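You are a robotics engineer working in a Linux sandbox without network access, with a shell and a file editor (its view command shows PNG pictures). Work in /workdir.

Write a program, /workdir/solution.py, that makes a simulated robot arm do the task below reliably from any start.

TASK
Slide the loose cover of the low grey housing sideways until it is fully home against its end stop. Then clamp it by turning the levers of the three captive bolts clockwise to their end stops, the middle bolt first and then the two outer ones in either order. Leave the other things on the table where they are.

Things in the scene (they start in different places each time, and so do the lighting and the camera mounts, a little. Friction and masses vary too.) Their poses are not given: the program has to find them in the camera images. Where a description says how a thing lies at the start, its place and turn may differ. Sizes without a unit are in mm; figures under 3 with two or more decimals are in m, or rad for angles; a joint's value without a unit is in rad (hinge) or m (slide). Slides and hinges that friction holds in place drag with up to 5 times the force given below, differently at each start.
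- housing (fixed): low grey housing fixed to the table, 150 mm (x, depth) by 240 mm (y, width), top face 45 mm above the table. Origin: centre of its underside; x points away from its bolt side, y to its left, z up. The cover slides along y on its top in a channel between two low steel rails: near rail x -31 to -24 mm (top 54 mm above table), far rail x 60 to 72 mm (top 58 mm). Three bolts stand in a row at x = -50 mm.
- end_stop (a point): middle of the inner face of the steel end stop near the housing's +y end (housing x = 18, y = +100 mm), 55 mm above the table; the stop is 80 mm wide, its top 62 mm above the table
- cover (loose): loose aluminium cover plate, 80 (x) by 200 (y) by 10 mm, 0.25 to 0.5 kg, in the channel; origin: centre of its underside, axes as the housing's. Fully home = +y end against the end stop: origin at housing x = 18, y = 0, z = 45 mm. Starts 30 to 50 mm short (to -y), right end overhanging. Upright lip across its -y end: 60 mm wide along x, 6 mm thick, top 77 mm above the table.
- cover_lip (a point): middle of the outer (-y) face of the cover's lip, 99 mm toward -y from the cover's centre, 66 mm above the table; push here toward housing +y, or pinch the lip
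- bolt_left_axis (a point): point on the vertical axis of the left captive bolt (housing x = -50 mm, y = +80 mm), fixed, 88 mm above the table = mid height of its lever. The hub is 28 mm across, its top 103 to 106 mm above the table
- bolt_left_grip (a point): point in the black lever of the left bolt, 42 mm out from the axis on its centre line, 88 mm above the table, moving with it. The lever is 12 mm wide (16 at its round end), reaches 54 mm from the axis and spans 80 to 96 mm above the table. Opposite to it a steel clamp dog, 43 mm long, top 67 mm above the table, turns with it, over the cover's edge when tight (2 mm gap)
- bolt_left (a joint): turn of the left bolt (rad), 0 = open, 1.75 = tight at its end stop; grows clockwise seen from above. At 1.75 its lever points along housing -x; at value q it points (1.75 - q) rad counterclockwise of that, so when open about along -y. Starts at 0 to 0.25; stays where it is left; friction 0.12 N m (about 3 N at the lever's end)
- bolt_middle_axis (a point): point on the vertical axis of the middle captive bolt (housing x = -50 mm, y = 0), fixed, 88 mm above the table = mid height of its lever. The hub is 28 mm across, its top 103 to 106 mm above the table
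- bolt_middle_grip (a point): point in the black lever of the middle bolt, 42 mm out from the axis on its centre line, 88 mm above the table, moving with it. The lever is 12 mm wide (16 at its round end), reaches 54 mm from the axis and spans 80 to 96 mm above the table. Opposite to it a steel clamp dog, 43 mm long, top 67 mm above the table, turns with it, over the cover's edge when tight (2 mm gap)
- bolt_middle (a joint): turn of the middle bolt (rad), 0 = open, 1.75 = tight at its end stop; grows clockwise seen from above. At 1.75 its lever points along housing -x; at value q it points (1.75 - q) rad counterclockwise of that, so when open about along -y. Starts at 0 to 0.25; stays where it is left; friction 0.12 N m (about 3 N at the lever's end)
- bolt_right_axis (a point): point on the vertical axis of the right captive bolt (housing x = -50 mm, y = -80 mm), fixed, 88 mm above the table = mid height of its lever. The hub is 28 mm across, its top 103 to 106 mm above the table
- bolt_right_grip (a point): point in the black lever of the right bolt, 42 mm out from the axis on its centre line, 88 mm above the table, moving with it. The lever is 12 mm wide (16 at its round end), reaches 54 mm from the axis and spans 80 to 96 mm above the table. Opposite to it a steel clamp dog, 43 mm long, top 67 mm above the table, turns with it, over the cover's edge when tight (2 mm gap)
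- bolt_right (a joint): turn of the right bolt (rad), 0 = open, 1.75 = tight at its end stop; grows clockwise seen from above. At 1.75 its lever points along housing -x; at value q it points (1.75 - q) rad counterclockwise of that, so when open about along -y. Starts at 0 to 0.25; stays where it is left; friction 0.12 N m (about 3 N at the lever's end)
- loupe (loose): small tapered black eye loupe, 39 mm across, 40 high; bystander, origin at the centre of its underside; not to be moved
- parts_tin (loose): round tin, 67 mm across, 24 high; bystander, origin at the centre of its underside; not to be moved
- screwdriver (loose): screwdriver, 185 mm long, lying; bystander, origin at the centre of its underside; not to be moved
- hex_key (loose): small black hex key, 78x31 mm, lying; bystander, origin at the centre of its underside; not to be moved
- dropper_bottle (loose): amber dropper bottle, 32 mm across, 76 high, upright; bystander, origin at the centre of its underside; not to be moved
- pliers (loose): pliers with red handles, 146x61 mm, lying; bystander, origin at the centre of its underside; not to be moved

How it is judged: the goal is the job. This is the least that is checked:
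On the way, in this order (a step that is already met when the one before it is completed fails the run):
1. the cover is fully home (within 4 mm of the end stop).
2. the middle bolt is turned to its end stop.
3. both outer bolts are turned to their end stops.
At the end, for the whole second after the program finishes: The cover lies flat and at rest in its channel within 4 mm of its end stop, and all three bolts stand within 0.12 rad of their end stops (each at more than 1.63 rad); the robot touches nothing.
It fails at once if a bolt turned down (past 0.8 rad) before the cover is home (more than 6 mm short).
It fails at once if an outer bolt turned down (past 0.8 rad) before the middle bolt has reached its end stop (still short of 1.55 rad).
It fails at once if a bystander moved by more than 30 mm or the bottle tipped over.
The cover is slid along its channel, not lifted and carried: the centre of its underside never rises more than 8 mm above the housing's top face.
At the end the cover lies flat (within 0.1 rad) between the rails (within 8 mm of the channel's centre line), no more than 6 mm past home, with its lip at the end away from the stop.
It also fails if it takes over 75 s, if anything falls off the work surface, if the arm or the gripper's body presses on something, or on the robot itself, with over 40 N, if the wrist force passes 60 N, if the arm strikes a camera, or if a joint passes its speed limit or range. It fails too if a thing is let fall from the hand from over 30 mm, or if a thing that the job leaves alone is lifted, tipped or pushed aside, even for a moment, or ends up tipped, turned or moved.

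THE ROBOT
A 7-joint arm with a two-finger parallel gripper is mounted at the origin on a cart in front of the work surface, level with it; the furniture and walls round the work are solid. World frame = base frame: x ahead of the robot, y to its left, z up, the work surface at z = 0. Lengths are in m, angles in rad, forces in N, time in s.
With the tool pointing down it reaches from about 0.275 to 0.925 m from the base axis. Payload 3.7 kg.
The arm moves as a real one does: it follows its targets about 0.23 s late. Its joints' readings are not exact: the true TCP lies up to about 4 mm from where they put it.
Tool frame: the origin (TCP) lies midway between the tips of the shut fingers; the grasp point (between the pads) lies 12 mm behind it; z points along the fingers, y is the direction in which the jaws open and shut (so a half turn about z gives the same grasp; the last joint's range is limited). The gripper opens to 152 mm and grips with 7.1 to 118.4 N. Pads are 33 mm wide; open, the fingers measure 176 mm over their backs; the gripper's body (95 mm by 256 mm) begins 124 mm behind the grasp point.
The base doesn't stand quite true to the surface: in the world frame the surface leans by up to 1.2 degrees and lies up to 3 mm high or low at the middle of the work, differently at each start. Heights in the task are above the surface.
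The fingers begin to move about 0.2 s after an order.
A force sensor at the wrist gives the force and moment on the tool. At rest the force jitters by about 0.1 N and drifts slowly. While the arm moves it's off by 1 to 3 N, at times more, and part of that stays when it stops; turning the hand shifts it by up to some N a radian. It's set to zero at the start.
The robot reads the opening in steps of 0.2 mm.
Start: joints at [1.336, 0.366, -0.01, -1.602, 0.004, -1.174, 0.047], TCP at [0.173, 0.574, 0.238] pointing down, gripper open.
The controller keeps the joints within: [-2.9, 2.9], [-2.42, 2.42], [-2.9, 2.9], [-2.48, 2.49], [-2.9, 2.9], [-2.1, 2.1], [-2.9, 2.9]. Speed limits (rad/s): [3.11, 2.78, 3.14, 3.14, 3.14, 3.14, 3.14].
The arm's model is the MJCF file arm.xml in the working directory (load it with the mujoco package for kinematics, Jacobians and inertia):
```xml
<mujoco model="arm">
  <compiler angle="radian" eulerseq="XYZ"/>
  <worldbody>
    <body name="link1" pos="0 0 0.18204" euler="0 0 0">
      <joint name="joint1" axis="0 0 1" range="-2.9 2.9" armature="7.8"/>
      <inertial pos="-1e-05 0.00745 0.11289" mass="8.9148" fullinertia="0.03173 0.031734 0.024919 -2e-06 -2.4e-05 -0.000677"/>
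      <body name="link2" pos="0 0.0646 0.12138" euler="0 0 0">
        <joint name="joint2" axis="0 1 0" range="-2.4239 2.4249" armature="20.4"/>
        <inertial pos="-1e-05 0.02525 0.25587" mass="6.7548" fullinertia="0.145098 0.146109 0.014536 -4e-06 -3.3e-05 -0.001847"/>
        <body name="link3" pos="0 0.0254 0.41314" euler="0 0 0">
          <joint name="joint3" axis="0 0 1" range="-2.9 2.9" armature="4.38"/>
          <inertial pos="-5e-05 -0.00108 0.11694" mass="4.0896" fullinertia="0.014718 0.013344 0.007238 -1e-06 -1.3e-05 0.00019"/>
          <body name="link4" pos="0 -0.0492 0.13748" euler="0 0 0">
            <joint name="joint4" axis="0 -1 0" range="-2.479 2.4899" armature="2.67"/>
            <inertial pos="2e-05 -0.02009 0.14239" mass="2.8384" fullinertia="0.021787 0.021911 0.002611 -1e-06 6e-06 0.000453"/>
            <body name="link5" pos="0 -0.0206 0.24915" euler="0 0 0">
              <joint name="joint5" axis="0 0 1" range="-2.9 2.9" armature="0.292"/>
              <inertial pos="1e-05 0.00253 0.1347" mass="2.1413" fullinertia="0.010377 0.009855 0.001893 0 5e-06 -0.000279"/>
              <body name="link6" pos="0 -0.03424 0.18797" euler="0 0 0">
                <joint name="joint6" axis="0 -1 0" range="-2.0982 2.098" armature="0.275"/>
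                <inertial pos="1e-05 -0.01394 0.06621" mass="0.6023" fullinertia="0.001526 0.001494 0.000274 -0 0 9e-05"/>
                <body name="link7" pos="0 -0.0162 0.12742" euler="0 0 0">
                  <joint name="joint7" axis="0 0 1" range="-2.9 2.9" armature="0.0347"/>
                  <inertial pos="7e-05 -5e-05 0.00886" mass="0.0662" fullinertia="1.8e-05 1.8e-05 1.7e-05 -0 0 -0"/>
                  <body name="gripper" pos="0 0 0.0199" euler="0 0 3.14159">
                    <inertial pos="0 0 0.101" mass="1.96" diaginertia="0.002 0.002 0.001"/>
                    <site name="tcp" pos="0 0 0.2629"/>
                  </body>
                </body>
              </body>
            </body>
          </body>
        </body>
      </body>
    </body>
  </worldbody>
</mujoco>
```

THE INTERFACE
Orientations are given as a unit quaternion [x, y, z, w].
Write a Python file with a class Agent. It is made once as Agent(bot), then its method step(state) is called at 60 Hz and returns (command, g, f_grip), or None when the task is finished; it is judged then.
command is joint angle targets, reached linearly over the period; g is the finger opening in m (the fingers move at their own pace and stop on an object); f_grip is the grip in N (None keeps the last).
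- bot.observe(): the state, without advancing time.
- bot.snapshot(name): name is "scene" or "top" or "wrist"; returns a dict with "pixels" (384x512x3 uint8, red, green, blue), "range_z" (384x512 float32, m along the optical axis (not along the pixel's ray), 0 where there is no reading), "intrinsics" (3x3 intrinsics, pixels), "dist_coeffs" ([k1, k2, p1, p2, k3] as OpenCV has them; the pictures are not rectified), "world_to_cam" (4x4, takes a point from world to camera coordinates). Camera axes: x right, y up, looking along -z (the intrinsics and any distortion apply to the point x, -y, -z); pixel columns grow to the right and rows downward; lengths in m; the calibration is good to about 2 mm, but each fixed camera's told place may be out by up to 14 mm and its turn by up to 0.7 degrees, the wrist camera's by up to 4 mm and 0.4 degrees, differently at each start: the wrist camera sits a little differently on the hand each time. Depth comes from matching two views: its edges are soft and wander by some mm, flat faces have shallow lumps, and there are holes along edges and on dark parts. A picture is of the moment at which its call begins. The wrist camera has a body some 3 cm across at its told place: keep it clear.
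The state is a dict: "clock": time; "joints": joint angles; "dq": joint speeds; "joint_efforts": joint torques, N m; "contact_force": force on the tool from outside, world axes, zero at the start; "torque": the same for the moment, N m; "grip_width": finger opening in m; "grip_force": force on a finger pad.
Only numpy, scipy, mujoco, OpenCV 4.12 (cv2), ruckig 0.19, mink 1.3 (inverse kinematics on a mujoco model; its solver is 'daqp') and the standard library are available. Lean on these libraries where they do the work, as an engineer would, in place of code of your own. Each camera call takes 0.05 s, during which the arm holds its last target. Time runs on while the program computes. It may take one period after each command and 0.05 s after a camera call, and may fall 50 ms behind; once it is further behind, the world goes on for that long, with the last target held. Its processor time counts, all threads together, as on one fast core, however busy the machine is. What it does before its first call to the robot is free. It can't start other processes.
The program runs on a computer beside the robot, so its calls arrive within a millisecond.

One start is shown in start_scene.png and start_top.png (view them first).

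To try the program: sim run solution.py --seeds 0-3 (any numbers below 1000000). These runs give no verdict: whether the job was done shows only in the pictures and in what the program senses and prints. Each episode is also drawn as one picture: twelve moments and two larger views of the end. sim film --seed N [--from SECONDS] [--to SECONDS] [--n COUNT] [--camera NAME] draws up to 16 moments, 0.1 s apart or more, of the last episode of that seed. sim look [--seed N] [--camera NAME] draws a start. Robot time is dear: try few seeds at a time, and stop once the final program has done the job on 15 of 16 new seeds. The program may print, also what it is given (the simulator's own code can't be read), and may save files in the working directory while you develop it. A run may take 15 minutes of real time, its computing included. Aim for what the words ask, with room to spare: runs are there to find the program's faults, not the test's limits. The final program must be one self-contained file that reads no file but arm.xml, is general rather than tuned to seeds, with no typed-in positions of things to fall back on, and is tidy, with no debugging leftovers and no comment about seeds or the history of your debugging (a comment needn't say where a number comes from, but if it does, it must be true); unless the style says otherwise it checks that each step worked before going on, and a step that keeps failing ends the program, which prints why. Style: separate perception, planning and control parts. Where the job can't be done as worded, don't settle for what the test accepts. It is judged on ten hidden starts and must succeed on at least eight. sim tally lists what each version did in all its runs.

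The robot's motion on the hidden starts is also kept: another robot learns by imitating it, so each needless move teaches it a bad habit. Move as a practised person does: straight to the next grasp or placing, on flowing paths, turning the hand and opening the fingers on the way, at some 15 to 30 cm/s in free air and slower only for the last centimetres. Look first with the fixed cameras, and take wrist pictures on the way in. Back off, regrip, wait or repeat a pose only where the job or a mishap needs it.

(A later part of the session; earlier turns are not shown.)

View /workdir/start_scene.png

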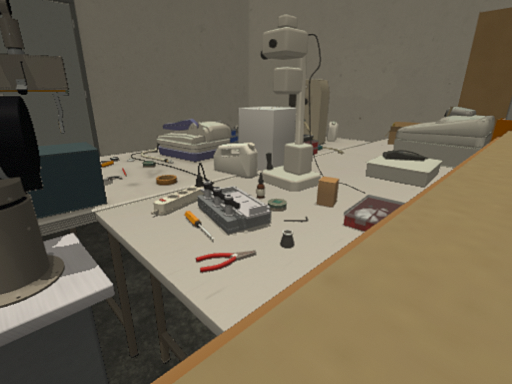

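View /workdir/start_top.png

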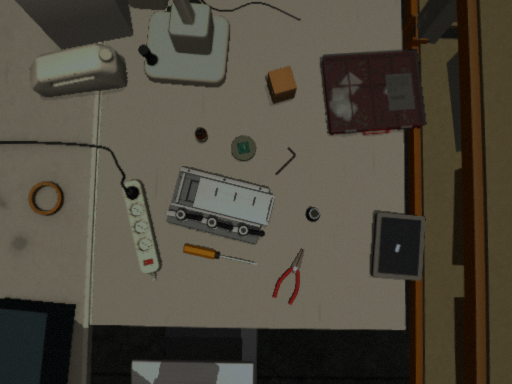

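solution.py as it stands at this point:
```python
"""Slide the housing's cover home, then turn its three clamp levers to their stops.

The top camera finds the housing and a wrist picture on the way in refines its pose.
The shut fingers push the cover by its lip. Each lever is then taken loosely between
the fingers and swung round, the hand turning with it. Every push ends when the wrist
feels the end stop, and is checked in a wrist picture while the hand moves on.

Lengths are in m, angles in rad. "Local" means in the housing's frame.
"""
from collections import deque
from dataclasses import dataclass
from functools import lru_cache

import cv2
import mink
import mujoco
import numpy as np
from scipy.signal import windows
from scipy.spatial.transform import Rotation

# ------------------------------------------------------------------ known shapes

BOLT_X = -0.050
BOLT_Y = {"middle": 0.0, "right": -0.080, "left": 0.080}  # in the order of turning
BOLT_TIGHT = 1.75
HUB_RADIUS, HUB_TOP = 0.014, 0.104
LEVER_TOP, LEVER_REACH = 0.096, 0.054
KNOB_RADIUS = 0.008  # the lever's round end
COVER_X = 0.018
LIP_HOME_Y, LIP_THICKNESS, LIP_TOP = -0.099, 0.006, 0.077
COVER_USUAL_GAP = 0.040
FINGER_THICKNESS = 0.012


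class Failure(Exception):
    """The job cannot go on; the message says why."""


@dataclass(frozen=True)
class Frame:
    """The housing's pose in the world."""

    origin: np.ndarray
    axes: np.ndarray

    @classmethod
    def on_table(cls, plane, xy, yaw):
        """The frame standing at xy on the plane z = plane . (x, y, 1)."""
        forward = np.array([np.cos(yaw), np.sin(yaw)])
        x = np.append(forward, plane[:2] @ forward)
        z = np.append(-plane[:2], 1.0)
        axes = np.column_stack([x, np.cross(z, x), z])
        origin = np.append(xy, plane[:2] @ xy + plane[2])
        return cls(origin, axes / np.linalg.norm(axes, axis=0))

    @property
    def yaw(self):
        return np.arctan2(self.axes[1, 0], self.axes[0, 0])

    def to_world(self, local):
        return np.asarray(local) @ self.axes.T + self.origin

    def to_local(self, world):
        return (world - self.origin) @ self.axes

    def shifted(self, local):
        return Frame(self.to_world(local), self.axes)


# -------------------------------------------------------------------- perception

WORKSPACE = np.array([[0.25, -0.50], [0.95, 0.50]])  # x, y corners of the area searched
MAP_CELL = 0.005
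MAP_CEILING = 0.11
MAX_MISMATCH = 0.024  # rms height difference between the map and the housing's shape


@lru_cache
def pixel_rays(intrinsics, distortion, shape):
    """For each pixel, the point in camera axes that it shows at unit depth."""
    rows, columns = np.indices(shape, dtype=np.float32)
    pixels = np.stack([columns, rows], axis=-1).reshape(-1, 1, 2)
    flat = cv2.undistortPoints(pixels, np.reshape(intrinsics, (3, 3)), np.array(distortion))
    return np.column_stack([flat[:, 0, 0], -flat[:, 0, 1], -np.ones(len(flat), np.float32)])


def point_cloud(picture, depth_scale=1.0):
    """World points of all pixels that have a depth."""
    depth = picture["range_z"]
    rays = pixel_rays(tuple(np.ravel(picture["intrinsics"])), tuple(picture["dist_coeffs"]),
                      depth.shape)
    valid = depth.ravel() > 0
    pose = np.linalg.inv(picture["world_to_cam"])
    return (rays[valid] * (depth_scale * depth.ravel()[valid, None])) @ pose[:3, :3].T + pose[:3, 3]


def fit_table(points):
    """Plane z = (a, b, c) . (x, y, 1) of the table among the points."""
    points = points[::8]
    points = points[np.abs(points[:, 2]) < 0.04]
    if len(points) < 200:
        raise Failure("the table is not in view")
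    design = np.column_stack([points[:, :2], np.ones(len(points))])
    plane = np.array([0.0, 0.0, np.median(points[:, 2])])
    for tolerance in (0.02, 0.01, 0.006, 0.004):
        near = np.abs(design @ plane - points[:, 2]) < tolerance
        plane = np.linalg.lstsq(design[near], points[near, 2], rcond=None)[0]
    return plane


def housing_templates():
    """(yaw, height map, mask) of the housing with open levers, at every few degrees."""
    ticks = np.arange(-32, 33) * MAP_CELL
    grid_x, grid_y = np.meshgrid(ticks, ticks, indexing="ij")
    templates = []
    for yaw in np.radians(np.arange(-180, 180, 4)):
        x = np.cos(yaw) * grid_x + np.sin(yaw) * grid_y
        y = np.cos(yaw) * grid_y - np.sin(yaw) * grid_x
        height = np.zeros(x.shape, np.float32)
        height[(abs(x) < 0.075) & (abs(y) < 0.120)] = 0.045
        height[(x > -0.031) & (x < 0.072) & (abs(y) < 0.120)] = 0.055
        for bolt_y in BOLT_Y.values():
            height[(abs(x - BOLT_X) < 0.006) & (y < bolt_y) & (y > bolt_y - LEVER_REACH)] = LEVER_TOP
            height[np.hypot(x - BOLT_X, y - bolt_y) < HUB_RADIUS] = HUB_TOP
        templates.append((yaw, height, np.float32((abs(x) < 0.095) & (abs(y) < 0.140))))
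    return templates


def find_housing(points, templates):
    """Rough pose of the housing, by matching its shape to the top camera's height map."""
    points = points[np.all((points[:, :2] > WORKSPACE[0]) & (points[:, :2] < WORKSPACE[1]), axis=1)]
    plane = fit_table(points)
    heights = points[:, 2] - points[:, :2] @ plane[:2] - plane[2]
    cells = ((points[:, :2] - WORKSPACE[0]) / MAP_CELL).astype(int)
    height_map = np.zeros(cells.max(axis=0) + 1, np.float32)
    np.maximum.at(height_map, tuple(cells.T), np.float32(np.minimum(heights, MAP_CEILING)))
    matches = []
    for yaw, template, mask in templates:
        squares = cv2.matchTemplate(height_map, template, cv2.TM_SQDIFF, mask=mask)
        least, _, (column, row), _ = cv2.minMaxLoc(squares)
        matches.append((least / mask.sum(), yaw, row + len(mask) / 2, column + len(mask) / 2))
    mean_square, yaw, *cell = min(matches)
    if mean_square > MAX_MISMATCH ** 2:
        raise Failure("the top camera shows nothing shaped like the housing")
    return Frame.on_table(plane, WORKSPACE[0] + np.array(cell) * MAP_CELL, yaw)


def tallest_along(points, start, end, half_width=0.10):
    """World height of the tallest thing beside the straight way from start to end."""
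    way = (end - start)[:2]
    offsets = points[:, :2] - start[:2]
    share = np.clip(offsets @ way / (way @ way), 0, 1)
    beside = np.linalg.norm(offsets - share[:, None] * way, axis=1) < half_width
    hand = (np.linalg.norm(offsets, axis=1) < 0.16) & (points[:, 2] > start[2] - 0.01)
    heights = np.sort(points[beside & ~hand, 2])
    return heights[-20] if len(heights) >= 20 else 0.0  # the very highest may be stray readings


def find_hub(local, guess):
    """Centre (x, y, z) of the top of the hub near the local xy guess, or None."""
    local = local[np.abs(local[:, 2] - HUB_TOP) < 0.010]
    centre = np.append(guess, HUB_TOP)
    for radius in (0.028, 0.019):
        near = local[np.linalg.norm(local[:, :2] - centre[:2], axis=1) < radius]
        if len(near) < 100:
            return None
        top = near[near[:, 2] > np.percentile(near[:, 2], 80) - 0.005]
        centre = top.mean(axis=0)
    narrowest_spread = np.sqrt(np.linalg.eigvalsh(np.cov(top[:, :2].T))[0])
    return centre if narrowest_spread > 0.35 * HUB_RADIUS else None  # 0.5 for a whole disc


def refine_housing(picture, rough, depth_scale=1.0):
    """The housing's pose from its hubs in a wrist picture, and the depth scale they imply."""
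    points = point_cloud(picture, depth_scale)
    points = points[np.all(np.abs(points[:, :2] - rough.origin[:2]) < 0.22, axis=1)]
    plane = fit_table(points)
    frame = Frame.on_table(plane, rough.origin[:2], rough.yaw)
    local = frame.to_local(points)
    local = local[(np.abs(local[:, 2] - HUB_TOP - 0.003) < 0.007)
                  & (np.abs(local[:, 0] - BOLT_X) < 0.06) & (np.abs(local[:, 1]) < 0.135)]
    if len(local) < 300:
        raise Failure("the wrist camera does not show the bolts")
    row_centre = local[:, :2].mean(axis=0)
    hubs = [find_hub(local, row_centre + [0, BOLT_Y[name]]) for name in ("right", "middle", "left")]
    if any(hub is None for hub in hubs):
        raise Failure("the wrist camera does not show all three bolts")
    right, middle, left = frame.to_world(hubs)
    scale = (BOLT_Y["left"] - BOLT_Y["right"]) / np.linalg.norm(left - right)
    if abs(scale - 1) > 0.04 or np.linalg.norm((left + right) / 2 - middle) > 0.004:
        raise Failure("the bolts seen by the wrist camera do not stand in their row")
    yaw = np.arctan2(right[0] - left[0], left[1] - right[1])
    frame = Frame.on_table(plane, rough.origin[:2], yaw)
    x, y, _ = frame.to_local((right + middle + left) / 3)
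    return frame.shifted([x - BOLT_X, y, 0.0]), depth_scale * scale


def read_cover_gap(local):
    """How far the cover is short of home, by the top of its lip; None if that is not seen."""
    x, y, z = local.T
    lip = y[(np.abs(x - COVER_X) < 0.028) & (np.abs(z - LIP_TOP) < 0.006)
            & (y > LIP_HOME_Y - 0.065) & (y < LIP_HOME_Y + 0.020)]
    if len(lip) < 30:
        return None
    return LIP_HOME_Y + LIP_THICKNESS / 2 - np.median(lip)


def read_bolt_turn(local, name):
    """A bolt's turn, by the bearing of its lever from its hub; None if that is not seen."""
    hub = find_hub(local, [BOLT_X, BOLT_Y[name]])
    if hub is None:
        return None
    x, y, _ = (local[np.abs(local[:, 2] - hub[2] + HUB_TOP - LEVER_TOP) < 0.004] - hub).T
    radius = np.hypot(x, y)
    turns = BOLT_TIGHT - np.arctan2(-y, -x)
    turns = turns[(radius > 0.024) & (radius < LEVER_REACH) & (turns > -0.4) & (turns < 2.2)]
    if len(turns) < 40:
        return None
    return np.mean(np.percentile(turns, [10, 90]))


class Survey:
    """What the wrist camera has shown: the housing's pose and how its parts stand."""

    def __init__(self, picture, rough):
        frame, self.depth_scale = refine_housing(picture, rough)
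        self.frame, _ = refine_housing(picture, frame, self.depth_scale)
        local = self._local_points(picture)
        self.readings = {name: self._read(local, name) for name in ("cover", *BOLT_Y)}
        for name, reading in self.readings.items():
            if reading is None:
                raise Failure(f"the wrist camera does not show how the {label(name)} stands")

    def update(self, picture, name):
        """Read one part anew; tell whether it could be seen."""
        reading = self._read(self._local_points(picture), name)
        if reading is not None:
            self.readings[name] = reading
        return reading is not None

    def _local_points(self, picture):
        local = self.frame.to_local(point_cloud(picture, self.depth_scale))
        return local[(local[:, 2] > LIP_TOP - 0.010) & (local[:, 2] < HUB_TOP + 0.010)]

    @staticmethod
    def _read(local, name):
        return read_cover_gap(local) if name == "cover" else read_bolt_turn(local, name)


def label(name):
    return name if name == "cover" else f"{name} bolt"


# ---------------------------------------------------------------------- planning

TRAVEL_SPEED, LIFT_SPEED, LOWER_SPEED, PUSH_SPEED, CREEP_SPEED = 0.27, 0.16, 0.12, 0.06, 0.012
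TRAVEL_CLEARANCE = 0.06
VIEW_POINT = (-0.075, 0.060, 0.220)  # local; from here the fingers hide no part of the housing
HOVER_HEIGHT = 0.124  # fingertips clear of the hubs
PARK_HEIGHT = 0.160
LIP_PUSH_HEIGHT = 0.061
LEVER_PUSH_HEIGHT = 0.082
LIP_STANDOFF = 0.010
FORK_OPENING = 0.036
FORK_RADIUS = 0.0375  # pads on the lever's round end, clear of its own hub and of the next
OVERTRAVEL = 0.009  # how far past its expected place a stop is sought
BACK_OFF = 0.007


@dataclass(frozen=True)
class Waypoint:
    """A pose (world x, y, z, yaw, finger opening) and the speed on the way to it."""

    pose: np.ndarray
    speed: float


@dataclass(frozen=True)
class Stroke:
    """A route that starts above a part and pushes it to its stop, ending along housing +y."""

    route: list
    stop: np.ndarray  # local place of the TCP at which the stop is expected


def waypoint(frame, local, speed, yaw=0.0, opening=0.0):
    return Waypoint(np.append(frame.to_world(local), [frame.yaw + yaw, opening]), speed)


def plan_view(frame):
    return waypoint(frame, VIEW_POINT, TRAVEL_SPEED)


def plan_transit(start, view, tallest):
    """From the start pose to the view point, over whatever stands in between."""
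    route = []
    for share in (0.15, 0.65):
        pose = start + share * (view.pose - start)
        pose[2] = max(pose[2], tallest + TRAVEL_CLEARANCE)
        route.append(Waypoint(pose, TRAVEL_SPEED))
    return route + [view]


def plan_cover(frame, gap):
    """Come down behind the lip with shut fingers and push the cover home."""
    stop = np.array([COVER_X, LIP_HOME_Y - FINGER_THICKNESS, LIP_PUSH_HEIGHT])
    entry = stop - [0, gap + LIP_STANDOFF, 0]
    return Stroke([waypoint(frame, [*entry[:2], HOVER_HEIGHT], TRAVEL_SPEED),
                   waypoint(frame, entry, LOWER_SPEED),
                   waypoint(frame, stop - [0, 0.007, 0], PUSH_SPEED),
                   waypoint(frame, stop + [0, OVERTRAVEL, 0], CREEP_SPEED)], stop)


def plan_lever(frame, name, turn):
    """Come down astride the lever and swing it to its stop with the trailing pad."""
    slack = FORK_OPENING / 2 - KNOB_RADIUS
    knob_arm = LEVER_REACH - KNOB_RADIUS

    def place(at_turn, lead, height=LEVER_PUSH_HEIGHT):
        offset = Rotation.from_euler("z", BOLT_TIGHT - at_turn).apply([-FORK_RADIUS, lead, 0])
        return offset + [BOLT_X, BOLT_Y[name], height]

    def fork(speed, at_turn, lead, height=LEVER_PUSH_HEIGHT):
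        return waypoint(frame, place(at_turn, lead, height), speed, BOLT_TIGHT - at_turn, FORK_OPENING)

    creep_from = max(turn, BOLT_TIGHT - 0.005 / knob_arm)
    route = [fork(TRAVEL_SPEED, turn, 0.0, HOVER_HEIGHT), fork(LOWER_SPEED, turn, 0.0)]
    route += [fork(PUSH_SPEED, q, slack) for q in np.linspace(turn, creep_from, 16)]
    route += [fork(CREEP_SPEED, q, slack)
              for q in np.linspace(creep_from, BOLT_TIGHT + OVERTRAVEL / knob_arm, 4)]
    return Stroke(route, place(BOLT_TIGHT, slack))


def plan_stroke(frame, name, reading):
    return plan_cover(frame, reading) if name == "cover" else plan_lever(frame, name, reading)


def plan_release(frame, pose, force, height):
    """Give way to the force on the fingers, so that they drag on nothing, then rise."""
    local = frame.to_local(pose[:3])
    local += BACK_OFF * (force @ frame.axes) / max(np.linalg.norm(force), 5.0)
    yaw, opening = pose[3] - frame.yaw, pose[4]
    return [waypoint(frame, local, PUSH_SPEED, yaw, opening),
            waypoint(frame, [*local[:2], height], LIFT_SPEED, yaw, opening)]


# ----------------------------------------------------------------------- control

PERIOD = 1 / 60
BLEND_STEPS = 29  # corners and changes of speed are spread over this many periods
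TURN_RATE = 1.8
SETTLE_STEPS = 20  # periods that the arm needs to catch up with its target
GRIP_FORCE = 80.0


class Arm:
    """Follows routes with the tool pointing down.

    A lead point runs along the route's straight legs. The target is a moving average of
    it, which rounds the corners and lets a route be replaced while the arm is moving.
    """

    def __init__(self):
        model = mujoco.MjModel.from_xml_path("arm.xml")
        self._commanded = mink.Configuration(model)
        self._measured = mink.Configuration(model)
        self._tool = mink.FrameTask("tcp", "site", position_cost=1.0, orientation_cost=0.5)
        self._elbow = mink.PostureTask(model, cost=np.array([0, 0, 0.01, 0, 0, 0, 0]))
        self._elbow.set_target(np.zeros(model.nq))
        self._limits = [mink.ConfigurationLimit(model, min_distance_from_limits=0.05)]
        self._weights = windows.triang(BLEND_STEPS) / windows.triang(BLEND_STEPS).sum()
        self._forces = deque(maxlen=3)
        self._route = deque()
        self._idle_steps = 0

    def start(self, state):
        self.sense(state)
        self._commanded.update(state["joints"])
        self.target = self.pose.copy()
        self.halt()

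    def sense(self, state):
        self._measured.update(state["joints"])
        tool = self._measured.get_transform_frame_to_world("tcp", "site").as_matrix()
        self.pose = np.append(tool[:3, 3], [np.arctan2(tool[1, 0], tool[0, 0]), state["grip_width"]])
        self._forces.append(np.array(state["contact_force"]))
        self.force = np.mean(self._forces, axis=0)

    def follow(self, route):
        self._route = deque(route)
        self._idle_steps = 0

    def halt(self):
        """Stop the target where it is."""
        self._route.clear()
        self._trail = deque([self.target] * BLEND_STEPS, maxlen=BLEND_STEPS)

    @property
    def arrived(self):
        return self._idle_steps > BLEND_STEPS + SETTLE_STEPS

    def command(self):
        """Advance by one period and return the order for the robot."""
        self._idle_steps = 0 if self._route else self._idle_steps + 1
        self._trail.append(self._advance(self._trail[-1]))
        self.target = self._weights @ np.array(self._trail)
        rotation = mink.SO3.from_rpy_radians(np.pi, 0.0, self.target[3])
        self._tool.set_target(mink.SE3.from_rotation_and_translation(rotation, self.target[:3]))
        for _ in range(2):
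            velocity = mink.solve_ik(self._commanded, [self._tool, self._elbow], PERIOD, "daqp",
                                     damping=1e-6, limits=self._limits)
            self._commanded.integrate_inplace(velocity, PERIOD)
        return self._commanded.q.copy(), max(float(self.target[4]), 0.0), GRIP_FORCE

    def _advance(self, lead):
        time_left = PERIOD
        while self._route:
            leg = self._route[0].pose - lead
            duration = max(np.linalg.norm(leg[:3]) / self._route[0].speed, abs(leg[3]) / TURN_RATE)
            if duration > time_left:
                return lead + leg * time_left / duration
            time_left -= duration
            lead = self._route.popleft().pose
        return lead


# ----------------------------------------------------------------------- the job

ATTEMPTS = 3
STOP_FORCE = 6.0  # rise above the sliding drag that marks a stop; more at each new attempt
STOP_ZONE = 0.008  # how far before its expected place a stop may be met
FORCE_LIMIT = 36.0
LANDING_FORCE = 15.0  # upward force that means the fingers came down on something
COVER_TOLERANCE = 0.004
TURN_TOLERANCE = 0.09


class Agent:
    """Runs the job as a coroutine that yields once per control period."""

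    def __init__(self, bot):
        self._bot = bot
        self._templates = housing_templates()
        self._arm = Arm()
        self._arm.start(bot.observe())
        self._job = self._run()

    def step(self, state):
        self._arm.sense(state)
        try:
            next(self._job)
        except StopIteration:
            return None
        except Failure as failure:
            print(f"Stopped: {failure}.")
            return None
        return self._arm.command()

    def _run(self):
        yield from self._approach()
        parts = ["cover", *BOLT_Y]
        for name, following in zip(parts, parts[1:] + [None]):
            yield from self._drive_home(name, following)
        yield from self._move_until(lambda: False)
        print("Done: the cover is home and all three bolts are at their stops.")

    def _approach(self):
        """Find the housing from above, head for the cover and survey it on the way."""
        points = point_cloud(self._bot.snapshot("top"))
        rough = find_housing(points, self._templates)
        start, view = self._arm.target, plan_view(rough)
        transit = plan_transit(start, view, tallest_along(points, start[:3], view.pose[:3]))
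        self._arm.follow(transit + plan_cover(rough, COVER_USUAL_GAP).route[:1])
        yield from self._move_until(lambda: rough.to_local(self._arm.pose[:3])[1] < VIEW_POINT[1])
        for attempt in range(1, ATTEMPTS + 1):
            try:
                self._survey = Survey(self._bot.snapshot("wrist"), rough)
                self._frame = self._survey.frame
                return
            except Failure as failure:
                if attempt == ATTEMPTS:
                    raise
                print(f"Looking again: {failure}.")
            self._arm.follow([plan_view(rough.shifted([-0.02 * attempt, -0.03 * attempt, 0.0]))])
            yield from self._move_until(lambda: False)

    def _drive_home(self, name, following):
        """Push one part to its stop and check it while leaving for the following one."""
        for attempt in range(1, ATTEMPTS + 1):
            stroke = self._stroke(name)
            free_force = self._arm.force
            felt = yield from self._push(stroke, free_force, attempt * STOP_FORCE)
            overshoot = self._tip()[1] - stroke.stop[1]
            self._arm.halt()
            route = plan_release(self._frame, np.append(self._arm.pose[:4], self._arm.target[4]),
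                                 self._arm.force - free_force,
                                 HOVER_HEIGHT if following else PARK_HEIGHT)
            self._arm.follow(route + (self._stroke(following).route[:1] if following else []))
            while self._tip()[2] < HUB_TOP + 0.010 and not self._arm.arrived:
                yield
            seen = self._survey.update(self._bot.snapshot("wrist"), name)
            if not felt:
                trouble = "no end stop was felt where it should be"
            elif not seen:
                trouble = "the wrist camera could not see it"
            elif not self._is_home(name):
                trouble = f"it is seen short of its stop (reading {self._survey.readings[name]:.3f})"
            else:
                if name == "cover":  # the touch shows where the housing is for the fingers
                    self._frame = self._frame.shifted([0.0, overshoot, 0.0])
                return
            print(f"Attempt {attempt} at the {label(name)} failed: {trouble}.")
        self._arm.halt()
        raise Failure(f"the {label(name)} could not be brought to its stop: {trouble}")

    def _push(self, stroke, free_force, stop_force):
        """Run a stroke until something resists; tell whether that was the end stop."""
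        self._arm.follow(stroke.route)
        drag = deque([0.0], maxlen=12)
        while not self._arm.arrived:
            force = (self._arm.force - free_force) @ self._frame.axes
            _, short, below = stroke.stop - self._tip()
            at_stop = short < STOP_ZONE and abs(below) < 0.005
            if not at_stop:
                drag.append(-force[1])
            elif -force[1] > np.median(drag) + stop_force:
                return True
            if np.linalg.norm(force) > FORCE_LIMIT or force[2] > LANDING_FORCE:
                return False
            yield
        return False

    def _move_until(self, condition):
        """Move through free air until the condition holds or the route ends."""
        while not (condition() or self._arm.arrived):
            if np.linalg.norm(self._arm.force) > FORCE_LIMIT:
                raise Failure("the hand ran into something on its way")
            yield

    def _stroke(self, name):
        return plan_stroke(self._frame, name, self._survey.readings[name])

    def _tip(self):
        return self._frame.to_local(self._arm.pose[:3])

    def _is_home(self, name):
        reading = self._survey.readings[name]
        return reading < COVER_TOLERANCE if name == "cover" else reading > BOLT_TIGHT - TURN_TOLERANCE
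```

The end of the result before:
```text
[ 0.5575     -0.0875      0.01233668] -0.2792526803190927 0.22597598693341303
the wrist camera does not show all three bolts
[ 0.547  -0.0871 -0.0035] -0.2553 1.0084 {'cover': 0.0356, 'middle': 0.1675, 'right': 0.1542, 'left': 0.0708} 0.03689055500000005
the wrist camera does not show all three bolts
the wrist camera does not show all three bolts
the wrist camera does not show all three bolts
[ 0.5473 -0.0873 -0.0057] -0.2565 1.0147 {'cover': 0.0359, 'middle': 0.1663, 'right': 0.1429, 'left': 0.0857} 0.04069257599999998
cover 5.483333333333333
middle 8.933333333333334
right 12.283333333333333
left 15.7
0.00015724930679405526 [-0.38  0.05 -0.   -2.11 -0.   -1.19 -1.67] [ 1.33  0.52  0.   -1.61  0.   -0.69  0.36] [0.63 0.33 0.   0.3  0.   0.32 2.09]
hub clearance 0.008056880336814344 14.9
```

```bash
cd /workdir; cat > dev/dbg.py <<'E'
import sys;sys.path.insert(0,'.')
import solution as S
from solution import *
import pickle,glob
est,log,pics=pickle.load(open(sorted(glob.glob('data/f_*'))[-1],'rb'))
r=find_housing(point_cloud(pics[0][2]),housing_templates())
o=S.find_hub
def fh(l,g):
    h=o(l,g);k=np.linalg.norm(l[:,:2]-g,axis=1)<.028;print(np.round(g,4),k.sum(),h, np.percentile(l[k,2],[10,50,80,99]).round(4) if k.any() else None);return h
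S.find_hub=fh
for i in (1,2):
    try: refine_housing(pics[i][2],r)
    except Failure as f: print(f)
E
python dev/dbg.py
```

```text
[-0.0606 -0.0859] 335 [-0.05909963 -0.08179675  0.10427633] [0.1017 0.1039 0.1059 0.1076]
[-0.0606 -0.0059] 320 [-0.06062618 -0.00169409  0.10406028] [0.1013 0.1039 0.1055 0.1081]
[-0.0606  0.0741] 290 None [0.1014 0.1038 0.1059 0.1077]
the wrist camera does not show all three bolts
[-0.0595 -0.0845] 366 [-0.05763997 -0.08249522  0.10415341] [0.1015 0.1037 0.1059 0.1076]
[-0.0595 -0.0045] 364 [-0.0598243  -0.00253697  0.10436859] [0.1016 0.1042 0.106  0.1078]
[-0.0595  0.0755] 343 [-0.06144195  0.07613019  0.10403438] [0.1016 0.1039 0.1056 0.1079]
```

```bash
cd /workdir; python - <<'E'
s=open('solution.py').read()
s=s.replace('''    narrowest_spread = np.sqrt(np.linalg.eigvalsh(np.cov(top[:, :2].T))[0])
    return centre if narrowest_spread > 0.35 * HUB_RADIUS else None  # 0.5 for a whole disc
''','''    narrow, wide = np.sqrt(np.linalg.eigvalsh(np.cov(top[:, :2].T)))
    return centre if narrow > 0.7 * wide else None  # a partly hidden hub is not round
''')
open('solution.py','w').write(s)
E
OMP_NUM_THREADS=1 python dev/off.py | head -7
cat > dev/run.sh <<'E'
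cd /workdir; cat solution.py dev/tail.py > dev/logged.py; sim run dev/logged.py --seeds $1
E
bash dev/run.sh 1
```

```text
[ 0.5575     -0.0875      0.01233668] -0.2792526803190927 0.22597598693341303
[ 0.5462 -0.0867 -0.0033] -0.2589 1.008 {'cover': 0.0358, 'middle': 0.1424, 'right': 0.1438, 'left': 0.0705} 0.054177801000000025
[ 0.547  -0.0871 -0.0035] -0.2553 1.0084 {'cover': 0.0356, 'middle': 0.1675, 'right': 0.1542, 'left': 0.0708} 0.04149638600000005
[ 0.548  -0.0877 -0.0046] -0.2559 1.0106 {'cover': 0.0357, 'middle': 0.223, 'right': 0.1522, 'left': 0.0894} 0.04090422599999999
the wrist camera does not show all three bolts
the wrist camera does not show all three bolts
[ 0.5473 -0.0873 -0.0057] -0.2565 1.0147 {'cover': 0.0359, 'middle': 0.1663, 'right': 0.1429, 'left': 0.0857} 0.04067035599999991
seed 1: ran (23.35 s, 0.18 s of it while the program computed)
  peaks (forces smoothed over 0.04 s; joint_speed as a share of its limit): {'wrist_N': 31.69, 'joint_speed': 0.62}
  printed:
    survey [ 0.5667 -0.0549 -0.0024] 0.263 scale 1.0085 {'cover': 0.0414, 'middle': 0.0177, 'right': 0.1919, 'left': 0.135}
       push t=5.10 False tip-stop mm [ -1.3 -29.8  -3.7] F [-0.5 -3.9 17.8]
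    Attempt 1 at the cover failed: no end stop was felt where it should be.
       push t=8.37 True tip-stop mm [-0.4 -3.4 -2.4] F [ -2.3 -13.8  -1. ]
       seen cover 0.0007
       push t=12.48 True tip-stop mm [ 2.2 -0.9 -3.1] F [  4.7 -12.3   0.9]
       seen middle 1.7625
       push t=16.48 True tip-stop mm [ 1.5 -1.7 -3.9] F [  4.1 -13.4   0.7]
       seen right 1.7491
       push t=20.47 True tip-stop mm [ 2.6 -0.4 -2.8] F [  4.5 -16.1   5.1]
       seen left 1.7464
    Done: the cover is home and all three bolts are at their stops.
seed 1 drawn, picture: /workdir/pics/film_4_1.png
1 run
```

```bash
cd /workdir; cat > dev/lg.py <<'E'
import sys,pickle,glob,numpy as np
np.set_printoptions(precision=1,suppress=True,linewidth=200,floatmode='fixed')
d=pickle.load(open(sorted(glob.glob('data/r_*'))[int(sys.argv[1])],'rb'));o,A=d['frame']
for i,(st,q,p,t) in enumerate(d['log']):
    if float(sys.argv[2])<st['clock']<float(sys.argv[3]) and i%int(sys.argv[4])==0:
        print(f"{st['clock']:.2f}",(p[:3]-o)@A*1e3,(t[:3]-o)@A*1e3,f"{p[3]:.2f} {p[4]*1e3:.1f}",st['contact_force']@A)
E
python dev/lg.py -1 3.6 5.8 3; echo;  python dev/lg.py -1 7.3 9.1 3; echo;  python dev/lg.py -1 9.9 13.3 4; sim film --seed 1 --from 4.5 --to 5.6 --n 6 --camera wrist
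```

View /workdir/pics/film_4_1.png

```text
3.63 [-43.8 -23.1 177.8] [-13.6 -81.3 152.0] 0.27 0.5 [-0.6  0.4 -1.5]
3.68 [-39.0 -34.4 173.4] [ -9.0 -93.3 147.9] 0.27 0.5 [-1.5  0.7 -1.8]
3.73 [-34.2 -46.0 169.0] [  -4.3 -105.2  143.7] 0.27 0.5 [-0.3  0.8 -0.7]
3.78 [-29.4 -57.6 164.7] [   0.3 -117.1  139.6] 0.27 0.5 [0.1 1.2 0.4]
3.83 [-24.6 -69.4 160.6] [   4.7 -128.3  135.3] 0.27 0.5 [-1.2  0.7 -0.6]
3.88 [-19.8 -81.2 156.5] [   8.7 -138.5  130.9] 0.27 0.5 [-1.5  0.3 -0.4]
3.93 [-14.9 -93.1 152.4] [  12.0 -147.1  126.3] 0.26 0.5 [-2.5  0.9 -2.5]
3.98 [ -10.0 -104.8  148.2] [  14.6 -153.7  121.3] 0.26 0.5 [-1.4  0.9 -0.5]
4.03 [  -5.5 -115.9  143.9] [  16.3 -158.1  116.0] 0.26 0.5 [-0.3  1.2 -0.6]
4.08 [  -1.6 -126.1  139.4] [  17.3 -160.7  110.4] 0.26 0.5 [-0.4 -0.8  0.1]
4.13 [   1.3 -134.8  134.6] [  17.8 -162.0  104.6] 0.26 0.5 [-0.6 -0.2  0.7]
4.18 [   4.1 -142.3  129.5] [  18.0 -162.4   98.6] 0.26 0.5 [-1.6 -1.0  0.4]
4.23 [   7.4 -148.6  124.0] [  18.0 -162.4   92.6] 0.26 0.5 [-0.3 -1.5 -0.1]
4.28 [  10.3 -153.4  118.0] [  18.0 -162.4   86.7] 0.26 0.5 [-0.3 -0.5  0.1]
4.33 [  12.3 -156.6  111.5] [  18.0 -162.3   80.8] 0.26 0.5 [-1.0 -1.0  0.9]
4.38 [  13.8 -158.5  104.9] [  18.0 -162.0   75.5] 0.26 0.5 [-1.1  0.6  0.2]
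4.43 [  15.5 -160.1   98.9] [  18.0 -161.4   70.7] 0.26 0.5 [-1.2 -0.2  0.0]
4.48 [  17.8 -161.6   93.4] [  18.0 -160.3   66.9] 0.26 0.5 [-0.9  0.4  0.0]
4.53 [  20.2 -163.0   88.6] [  18.0 -158.7   64.1] 0.26 0.5 [-0.1  0.4  0.4]
4.58 [  21.6 -163.8   83.6] [  18.0 -156.5   62.4] 0.26 0.5 [ 0.3 -1.1  1.0]
4.63 [  21.2 -163.6   78.4] [  18.0 -154.0   61.5] 0.26 0.5 [ 1.0 -0.3 -0.2]
4.68 [  19.9 -162.8   73.6] [  18.0 -151.2   61.1] 0.26 0.5 [-0.6 -0.4 -1.1]
4.73 [  18.4 -161.9   69.7] [  18.0 -148.2   61.0] 0.26 0.5 [-0.5  0.2 -0.2]
4.78 [  17.2 -160.7   66.7] [  18.0 -145.2   61.0] 0.26 0.5 [-1.5 -1.0 -0.9]
4.83 [  16.6 -158.8   64.7] [  18.0 -142.2   61.0] 0.26 0.5 [-1.3 -0.3 -0.1]
4.88 [  16.4 -156.3   63.1] [  18.0 -139.2   61.0] 0.26 0.5 [-1.2 -5.2  0.7]
4.93 [  16.3 -153.6   61.7] [  18.0 -136.2   61.0] 0.26 0.5 [-1.4 -1.6  0.8]
4.98 [  16.2 -150.1   60.1] [  18.0 -133.2   61.0] 0.26 0.5 [-1.8 -1.5  1.5]
5.03 [  16.1 -146.3   58.6] [  18.0 -130.2   61.0] 0.26 0.5 [-1.3 -0.9  1.4]
5.08 [  16.1 -142.7   57.4] [  18.0 -127.3   61.0] 0.26 0.5 [-2.2 -2.5 18.2]
5.13 [  17.1 -139.8   57.4] [  18.0 -126.4   61.0] 0.26 0.5 [-0.1 -2.4 12.5]
5.18 [  17.4 -136.6   57.5] [  18.0 -126.6   61.0] 0.26 0.5 [-1.1 -2.2 10.2]
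5.23 [  17.4 -133.6   57.5] [  18.0 -126.9   61.1] 0.26 0.5 [-0.4 -0.4  8.4]
5.28 [  17.4 -131.2   57.5] [  17.9 -127.7   61.2] 0.26 0.5 [-1.2 -1.2  7.6]
5.33 [  17.4 -129.6   57.6] [  17.8 -128.8   61.5] 0.26 0.5 [-1.2 -0.9  7.6]
5.38 [  17.4 -128.6   57.5] [  17.6 -130.6   61.8] 0.26 0.5 [-1.1 -1.3  7.4]
5.43 [  17.4 -128.3   57.6] [  17.4 -132.7   62.5] 0.26 0.5 [-0.7 -1.4  7.0]
5.48 [  17.4 -128.3   57.6] [  17.2 -135.0   63.6] 0.26 0.5 [-0.8 -1.0  7.5]
5.53 [  17.4 -128.3   57.6] [  17.0 -137.3   65.6] 0.26 0.5 [-0.7 -1.1  7.7]
5.58 [  17.4 -128.3   57.6] [  16.8 -139.2   68.6] 0.26 0.5 [-0.9 -0.9  7.7]
5.63 [  17.4 -128.3   57.6] [  16.7 -140.6   73.0] 0.27 0.5 [-0.3 -1.1  7.3]
5.68 [  17.3 -128.4   57.6] [  16.6 -141.5   78.7] 0.27 0.5 [1.7 1.4 6.0]
5.73 [  15.9 -128.7   58.1] [  16.6 -142.0   85.5] 0.27 0.5 [-1.2  1.4 -1.6]
5.78 [  14.7 -129.6   60.4] [  16.5 -142.2   92.8] 0.27 0.5 [-1.4  1.0 -2.5]

7.33 [  19.2 -133.5  107.8] [  18.0 -134.9   73.7] 0.29 0.5 [-1.7  0.2  1.1]
7.38 [  21.7 -135.3  103.0] [  18.0 -134.2   69.2] 0.28 0.5 [-1.2 -0.3  1.2]
7.43 [  23.1 -136.3   97.0] [  18.0 -132.9   65.7] 0.28 0.5 [ 0.4 -0.3  1.0]
7.48 [  22.7 -136.3   90.0] [  18.0 -131.1   63.4] 0.27 0.5 [-0.3 -0.2  0.8]
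7.53 [  21.4 -135.6   83.1] [  18.0 -128.8   62.0] 0.27 0.5 [-1.1  0.0 -1.0]
7.58 [  20.0 -134.8   76.9] [  18.0 -126.3   61.3] 0.27 0.5 [-1.3  0.2 -0.8]
7.63 [  18.7 -134.1   71.9] [  18.0 -123.8   61.0] 0.27 0.5 [-1.1  0.1 -1.0]
7.68 [  17.6 -133.4   68.2] [  18.0 -121.5   61.0] 0.26 0.5 [-1.1 -0.7 -0.4]
7.73 [  16.5 -132.8   65.6] [  18.0 -119.6   61.0] 0.26 0.5 [-1.6 -0.8  0.2]
7.78 [  15.9 -131.5   64.0] [  18.0 -118.1   61.0] 0.26 0.5 [-1.5 -0.7  0.2]
7.83 [  15.7 -129.5   62.7] [  18.0 -117.0   61.0] 0.26 0.5 [-1.7  0.6  0.3]
7.88 [  15.9 -127.3   61.7] [  18.0 -116.1   61.0] 0.26 0.5 [-0.8 -1.2  0.6]
7.93 [  16.1 -124.8   60.8] [  18.0 -115.5   61.0] 0.26 0.5 [-1.2 -1.2  1.3]
7.98 [  16.3 -122.4   60.0] [  18.0 -114.9   61.0] 0.26 0.5 [-0.9 -0.4  1.4]
8.03 [  16.4 -120.4   59.3] [  18.0 -114.3   61.0] 0.26 0.5 [-1.3  0.2  0.7]
8.08 [  16.5 -118.6   58.8] [  18.0 -113.7   61.0] 0.26 0.5 [-1.2 -0.1  1.0]
8.13 [  16.7 -117.1   58.3] [  18.0 -113.1   61.0] 0.26 0.5 [-0.6 -0.3  0.7]
8.18 [  16.7 -115.9   57.9] [  18.0 -112.5   61.0] 0.26 0.5 [-0.7 -0.6  0.7]
8.23 [  16.8 -115.0   57.7] [  18.0 -111.9   61.0] 0.26 0.5 [-1.2 -0.8  5.2]
8.28 [  17.1 -114.4   57.8] [  18.0 -111.3   61.0] 0.26 0.5 [-2.6 -7.1 -1.7]
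8.33 [  17.4 -114.4   58.1] [  18.0 -110.7   61.0] 0.26 0.5 [ -3.0 -12.0  -1.1]
8.38 [  17.6 -114.4   58.6] [  18.0 -110.3   61.0] 0.26 0.5 [ -3.8 -13.6  -0.6]
8.43 [  17.7 -114.3   58.9] [  18.0 -110.3   61.0] 0.26 0.5 [ -4.8 -16.7  -1.0]
8.48 [  17.7 -114.3   59.1] [  18.0 -110.6   60.9] 0.26 0.5 [ -5.6 -19.7  -0.8]
8.53 [  17.7 -114.2   59.2] [  17.9 -111.2   60.7] 0.26 0.5 [ -6.3 -21.1  -0.5]
8.58 [  17.7 -114.2   59.2] [  17.7 -112.2   60.5] 0.26 0.5 [ -6.2 -21.2  -0.6]
8.63 [  17.7 -114.2   59.2] [  17.5 -113.6   60.4] 0.26 0.5 [ -6.3 -21.1  -0.1]
8.68 [  17.7 -114.2   59.2] [  17.3 -115.3   60.9] 0.26 0.5 [ -6.4 -21.2  -0.4]
8.73 [  17.7 -114.2   59.2] [  17.0 -117.1   62.2] 0.26 0.5 [ -6.3 -21.2  -0.4]
8.78 [  17.7 -114.2   59.2] [  16.8 -118.7   64.8] 0.26 0.5 [ -6.5 -21.1  -0.4]
8.83 [  17.7 -114.2   59.2] [  16.7 -119.9   69.0] 0.26 0.5 [ -6.4 -21.1  -0.2]
8.88 [  17.7 -114.2   59.2] [  16.5 -120.6   74.6] 0.26 0.5 [ -6.0 -21.2  -0.5]
8.93 [  17.7 -114.2   59.3] [  16.5 -121.1   81.4] 0.26 0.5 [ -5.7 -21.0  -1.9]
8.98 [  17.4 -114.2   60.2] [  16.5 -121.2   88.9] 0.27 0.5 [ -1.8 -15.9  -3.8]
9.03 [  17.0 -114.1   62.9] [  16.4 -121.1   96.6] 0.27 0.5 [  0.7 -10.6  -4.0]
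9.08 [  16.5 -114.0   67.0] [  16.1 -120.7  103.8] 0.27 0.5 [ 0.6 -7.7 -3.4]

9.92 [-10.4 -87.2 125.2] [-25.2 -64.5 124.0] 1.03 15.3 [-0.1  0.3 -0.3]
9.98 [-14.4 -81.7 125.3] [-29.4 -59.1 124.0] 1.15 17.6 [ 0.7  0.6 -0.7]
10.05 [-18.5 -76.2 125.4] [-33.5 -53.9 123.8] 1.27 20.2 [2.3 0.1 1.3]
10.12 [-22.6 -70.8 125.5] [-37.2 -49.1 122.9] 1.38 22.7 [ 0.7 -0.5  1.0]
10.18 [-26.6 -65.4 125.4] [-40.2 -45.2 120.7] 1.50 25.1 [0.6 1.1 1.9]
10.25 [-30.5 -60.2 125.2] [-42.3 -42.5 116.7] 1.61 27.7 [0.9 0.3 1.3]
10.32 [-34.0 -55.5 124.4] [-43.4 -41.1 110.9] 1.72 30.1 [ 1.2 -0.9  0.8]
10.38 [-36.9 -51.6 122.5] [-43.9 -40.5 103.8] 1.80 32.1 [0.8 0.5 1.0]
10.45 [-39.1 -48.5 119.3] [-44.3 -40.4  96.7] 1.87 33.9 [0.6 0.9 2.1]
10.52 [-40.4 -46.6 115.7] [-45.2 -40.6  90.5] 1.92 35.0 [ 0.6 -0.2 -0.8]
10.58 [-40.8 -45.6 112.4] [-47.0 -40.8  86.0] 1.95 35.6 [1.2 1.3 0.7]
10.65 [-41.1 -45.1 107.8] [-49.7 -41.0  83.4] 1.97 35.9 [1.2 0.5 0.6]
10.72 [-42.5 -44.5 101.4] [-53.0 -41.1  82.3] 1.98 35.9 [0.6 0.1 0.8]
10.78 [-45.1 -43.3  94.8] [-56.8 -40.8  82.0] 1.98 35.9 [ 1.7  1.8 -0.9]
10.85 [-48.1 -42.0  89.5] [-60.6 -40.1  82.0] 1.97 35.9 [ 0.4  1.8 -0.1]
10.92 [-51.1 -40.7  86.1] [-64.3 -38.9  82.0] 1.94 35.9 [0.1 2.1 3.8]
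10.98 [-51.7 -40.3  84.1] [-67.9 -37.2  82.0] 1.89 36.1 [ 7.9 -0.2  7.5]
11.05 [-54.1 -39.4  81.8] [-71.3 -35.2  82.0] 1.82 36.1 [ 8.0 -1.8  8.3]
11.12 [-57.5 -37.9  80.0] [-74.5 -32.8  82.0] 1.75 36.1 [ 9.1 -3.6  6.5]
11.18 [-61.0 -36.5  79.3] [-77.4 -30.1  82.0] 1.66 36.1 [ 8.0 -4.5  6.3]
11.25 [-64.5 -35.0  79.2] [-80.0 -27.2  82.0] 1.56 36.1 [ 8.7 -5.0  6.9]
11.32 [-68.3 -33.2  79.2] [-82.3 -24.0  82.0] 1.46 36.1 [8.6 2.2 6.8]
11.38 [-72.4 -31.3  79.0] [-84.2 -20.5  82.0] 1.36 36.1 [8.2 1.6 2.4]
11.45 [-75.9 -29.3  78.8] [-85.8 -16.9  82.0] 1.26 36.1 [ 8.4 -0.1  0.9]
11.52 [-78.4 -26.7  78.8] [-87.0 -13.2  82.0] 1.15 36.1 [ 8.2 -1.1  0.3]
11.58 [-80.5 -23.7  78.8] [-87.8  -9.3  82.0] 1.05 36.1 [ 7.4 -0.3  0.4]
11.65 [-82.2 -20.4  78.8] [-88.3  -5.6  82.0] 0.95 36.1 [ 7.6 -2.3 -0.3]
11.72 [-83.6 -16.9  78.8] [-88.4  -2.2  82.0] 0.84 36.1 [ 7.8 -3.4 -0.3]
11.78 [-84.6 -13.3  78.9] [-88.4   0.6  82.0] 0.74 36.1 [ 8.7 -2.5 -1.4]
11.85 [-85.3  -9.7  78.9] [-88.2   2.5  82.0] 0.65 36.1 [ 6.4 -3.0  0.3]
11.92 [-85.7  -6.5  78.9] [-88.1   3.9  82.0] 0.56 36.1 [ 7.0 -3.3 -0.1]
11.98 [-86.0  -3.6  78.9] [-87.9   4.9  82.0] 0.49 36.1 [ 6.3 -5.6 -0.4]
12.05 [-86.1  -1.3  79.0] [-87.7   5.7  82.0] 0.43 36.1 [ 6.5 -4.8  0.2]
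12.12 [-86.1   0.5  79.0] [-87.5   6.4  82.0] 0.38 36.1 [ 6.0 -4.3 -0.1]
12.18 [-86.1   1.8  78.9] [-87.3   7.2  82.0] 0.35 36.1 [ 4.9 -4.7  1.1]
12.25 [-86.0   2.9  78.9] [-87.1   8.0  82.0] 0.32 36.1 [ 4.8 -4.8  1.2]
12.32 [-85.9   3.9  78.9] [-86.8   8.7  82.0] 0.29 36.1 [ 4.6 -5.7  0.8]
12.38 [-85.8   4.7  78.9] [-86.6   9.5  82.0] 0.27 36.1 [ 4.8 -5.5  0.8]
12.45 [-85.6   5.6  78.9] [-86.3  10.2  82.0] 0.24 36.1 [ 4.5 -5.4  1.8]
12.52 [-85.1   5.8  78.9] [-86.1  10.6  82.0] 0.22 36.1 [  1.6 -16.3   0.6]
12.58 [-84.7   5.9  79.0] [-86.1  10.4  81.9] 0.20 36.3 [  1.1 -23.2  -1.9]
12.65 [-84.4   5.8  79.0] [-85.9   9.7  81.8] 0.18 36.3 [  0.1 -27.6  -1.7]
12.72 [-84.2   5.8  79.0] [-85.5   8.3  81.5] 0.17 36.3 [ -0.4 -29.2  -2.0]
12.78 [-84.1   5.7  79.0] [-84.8   6.2  81.6] 0.17 36.4 [ -0.3 -29.2  -2.5]
12.85 [-84.1   5.7  79.0] [-84.1   3.8  83.0] 0.17 36.4 [ -0.0 -29.1  -2.4]
12.92 [-84.2   5.8  79.0] [-83.5   1.6  86.4] 0.17 36.4 [ -1.1 -28.4  -1.3]
12.98 [-84.3   5.8  79.0] [-83.1   0.2  92.7] 0.18 36.3 [ -4.1 -27.0   0.4]
13.05 [-84.6   5.9  79.1] [-82.8  -0.9 100.7] 0.20 36.3 [ -0.3 -21.4  -6.8]
13.12 [-85.3   5.7  80.3] [-82.3  -2.5 109.1] 0.21 36.3 [  2.0 -11.7 -11.4]
13.18 [-86.7   5.6  84.0] [-81.5  -5.5 116.2] 0.22 36.1 [-0.2 -4.6 -5.7]
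13.25 [-87.4   5.2  90.0] [-80.1 -10.7 120.7] 0.24 36.1 [-0.1  2.0 -0.4]
picture: /workdir/pics/part_0_1.png
```

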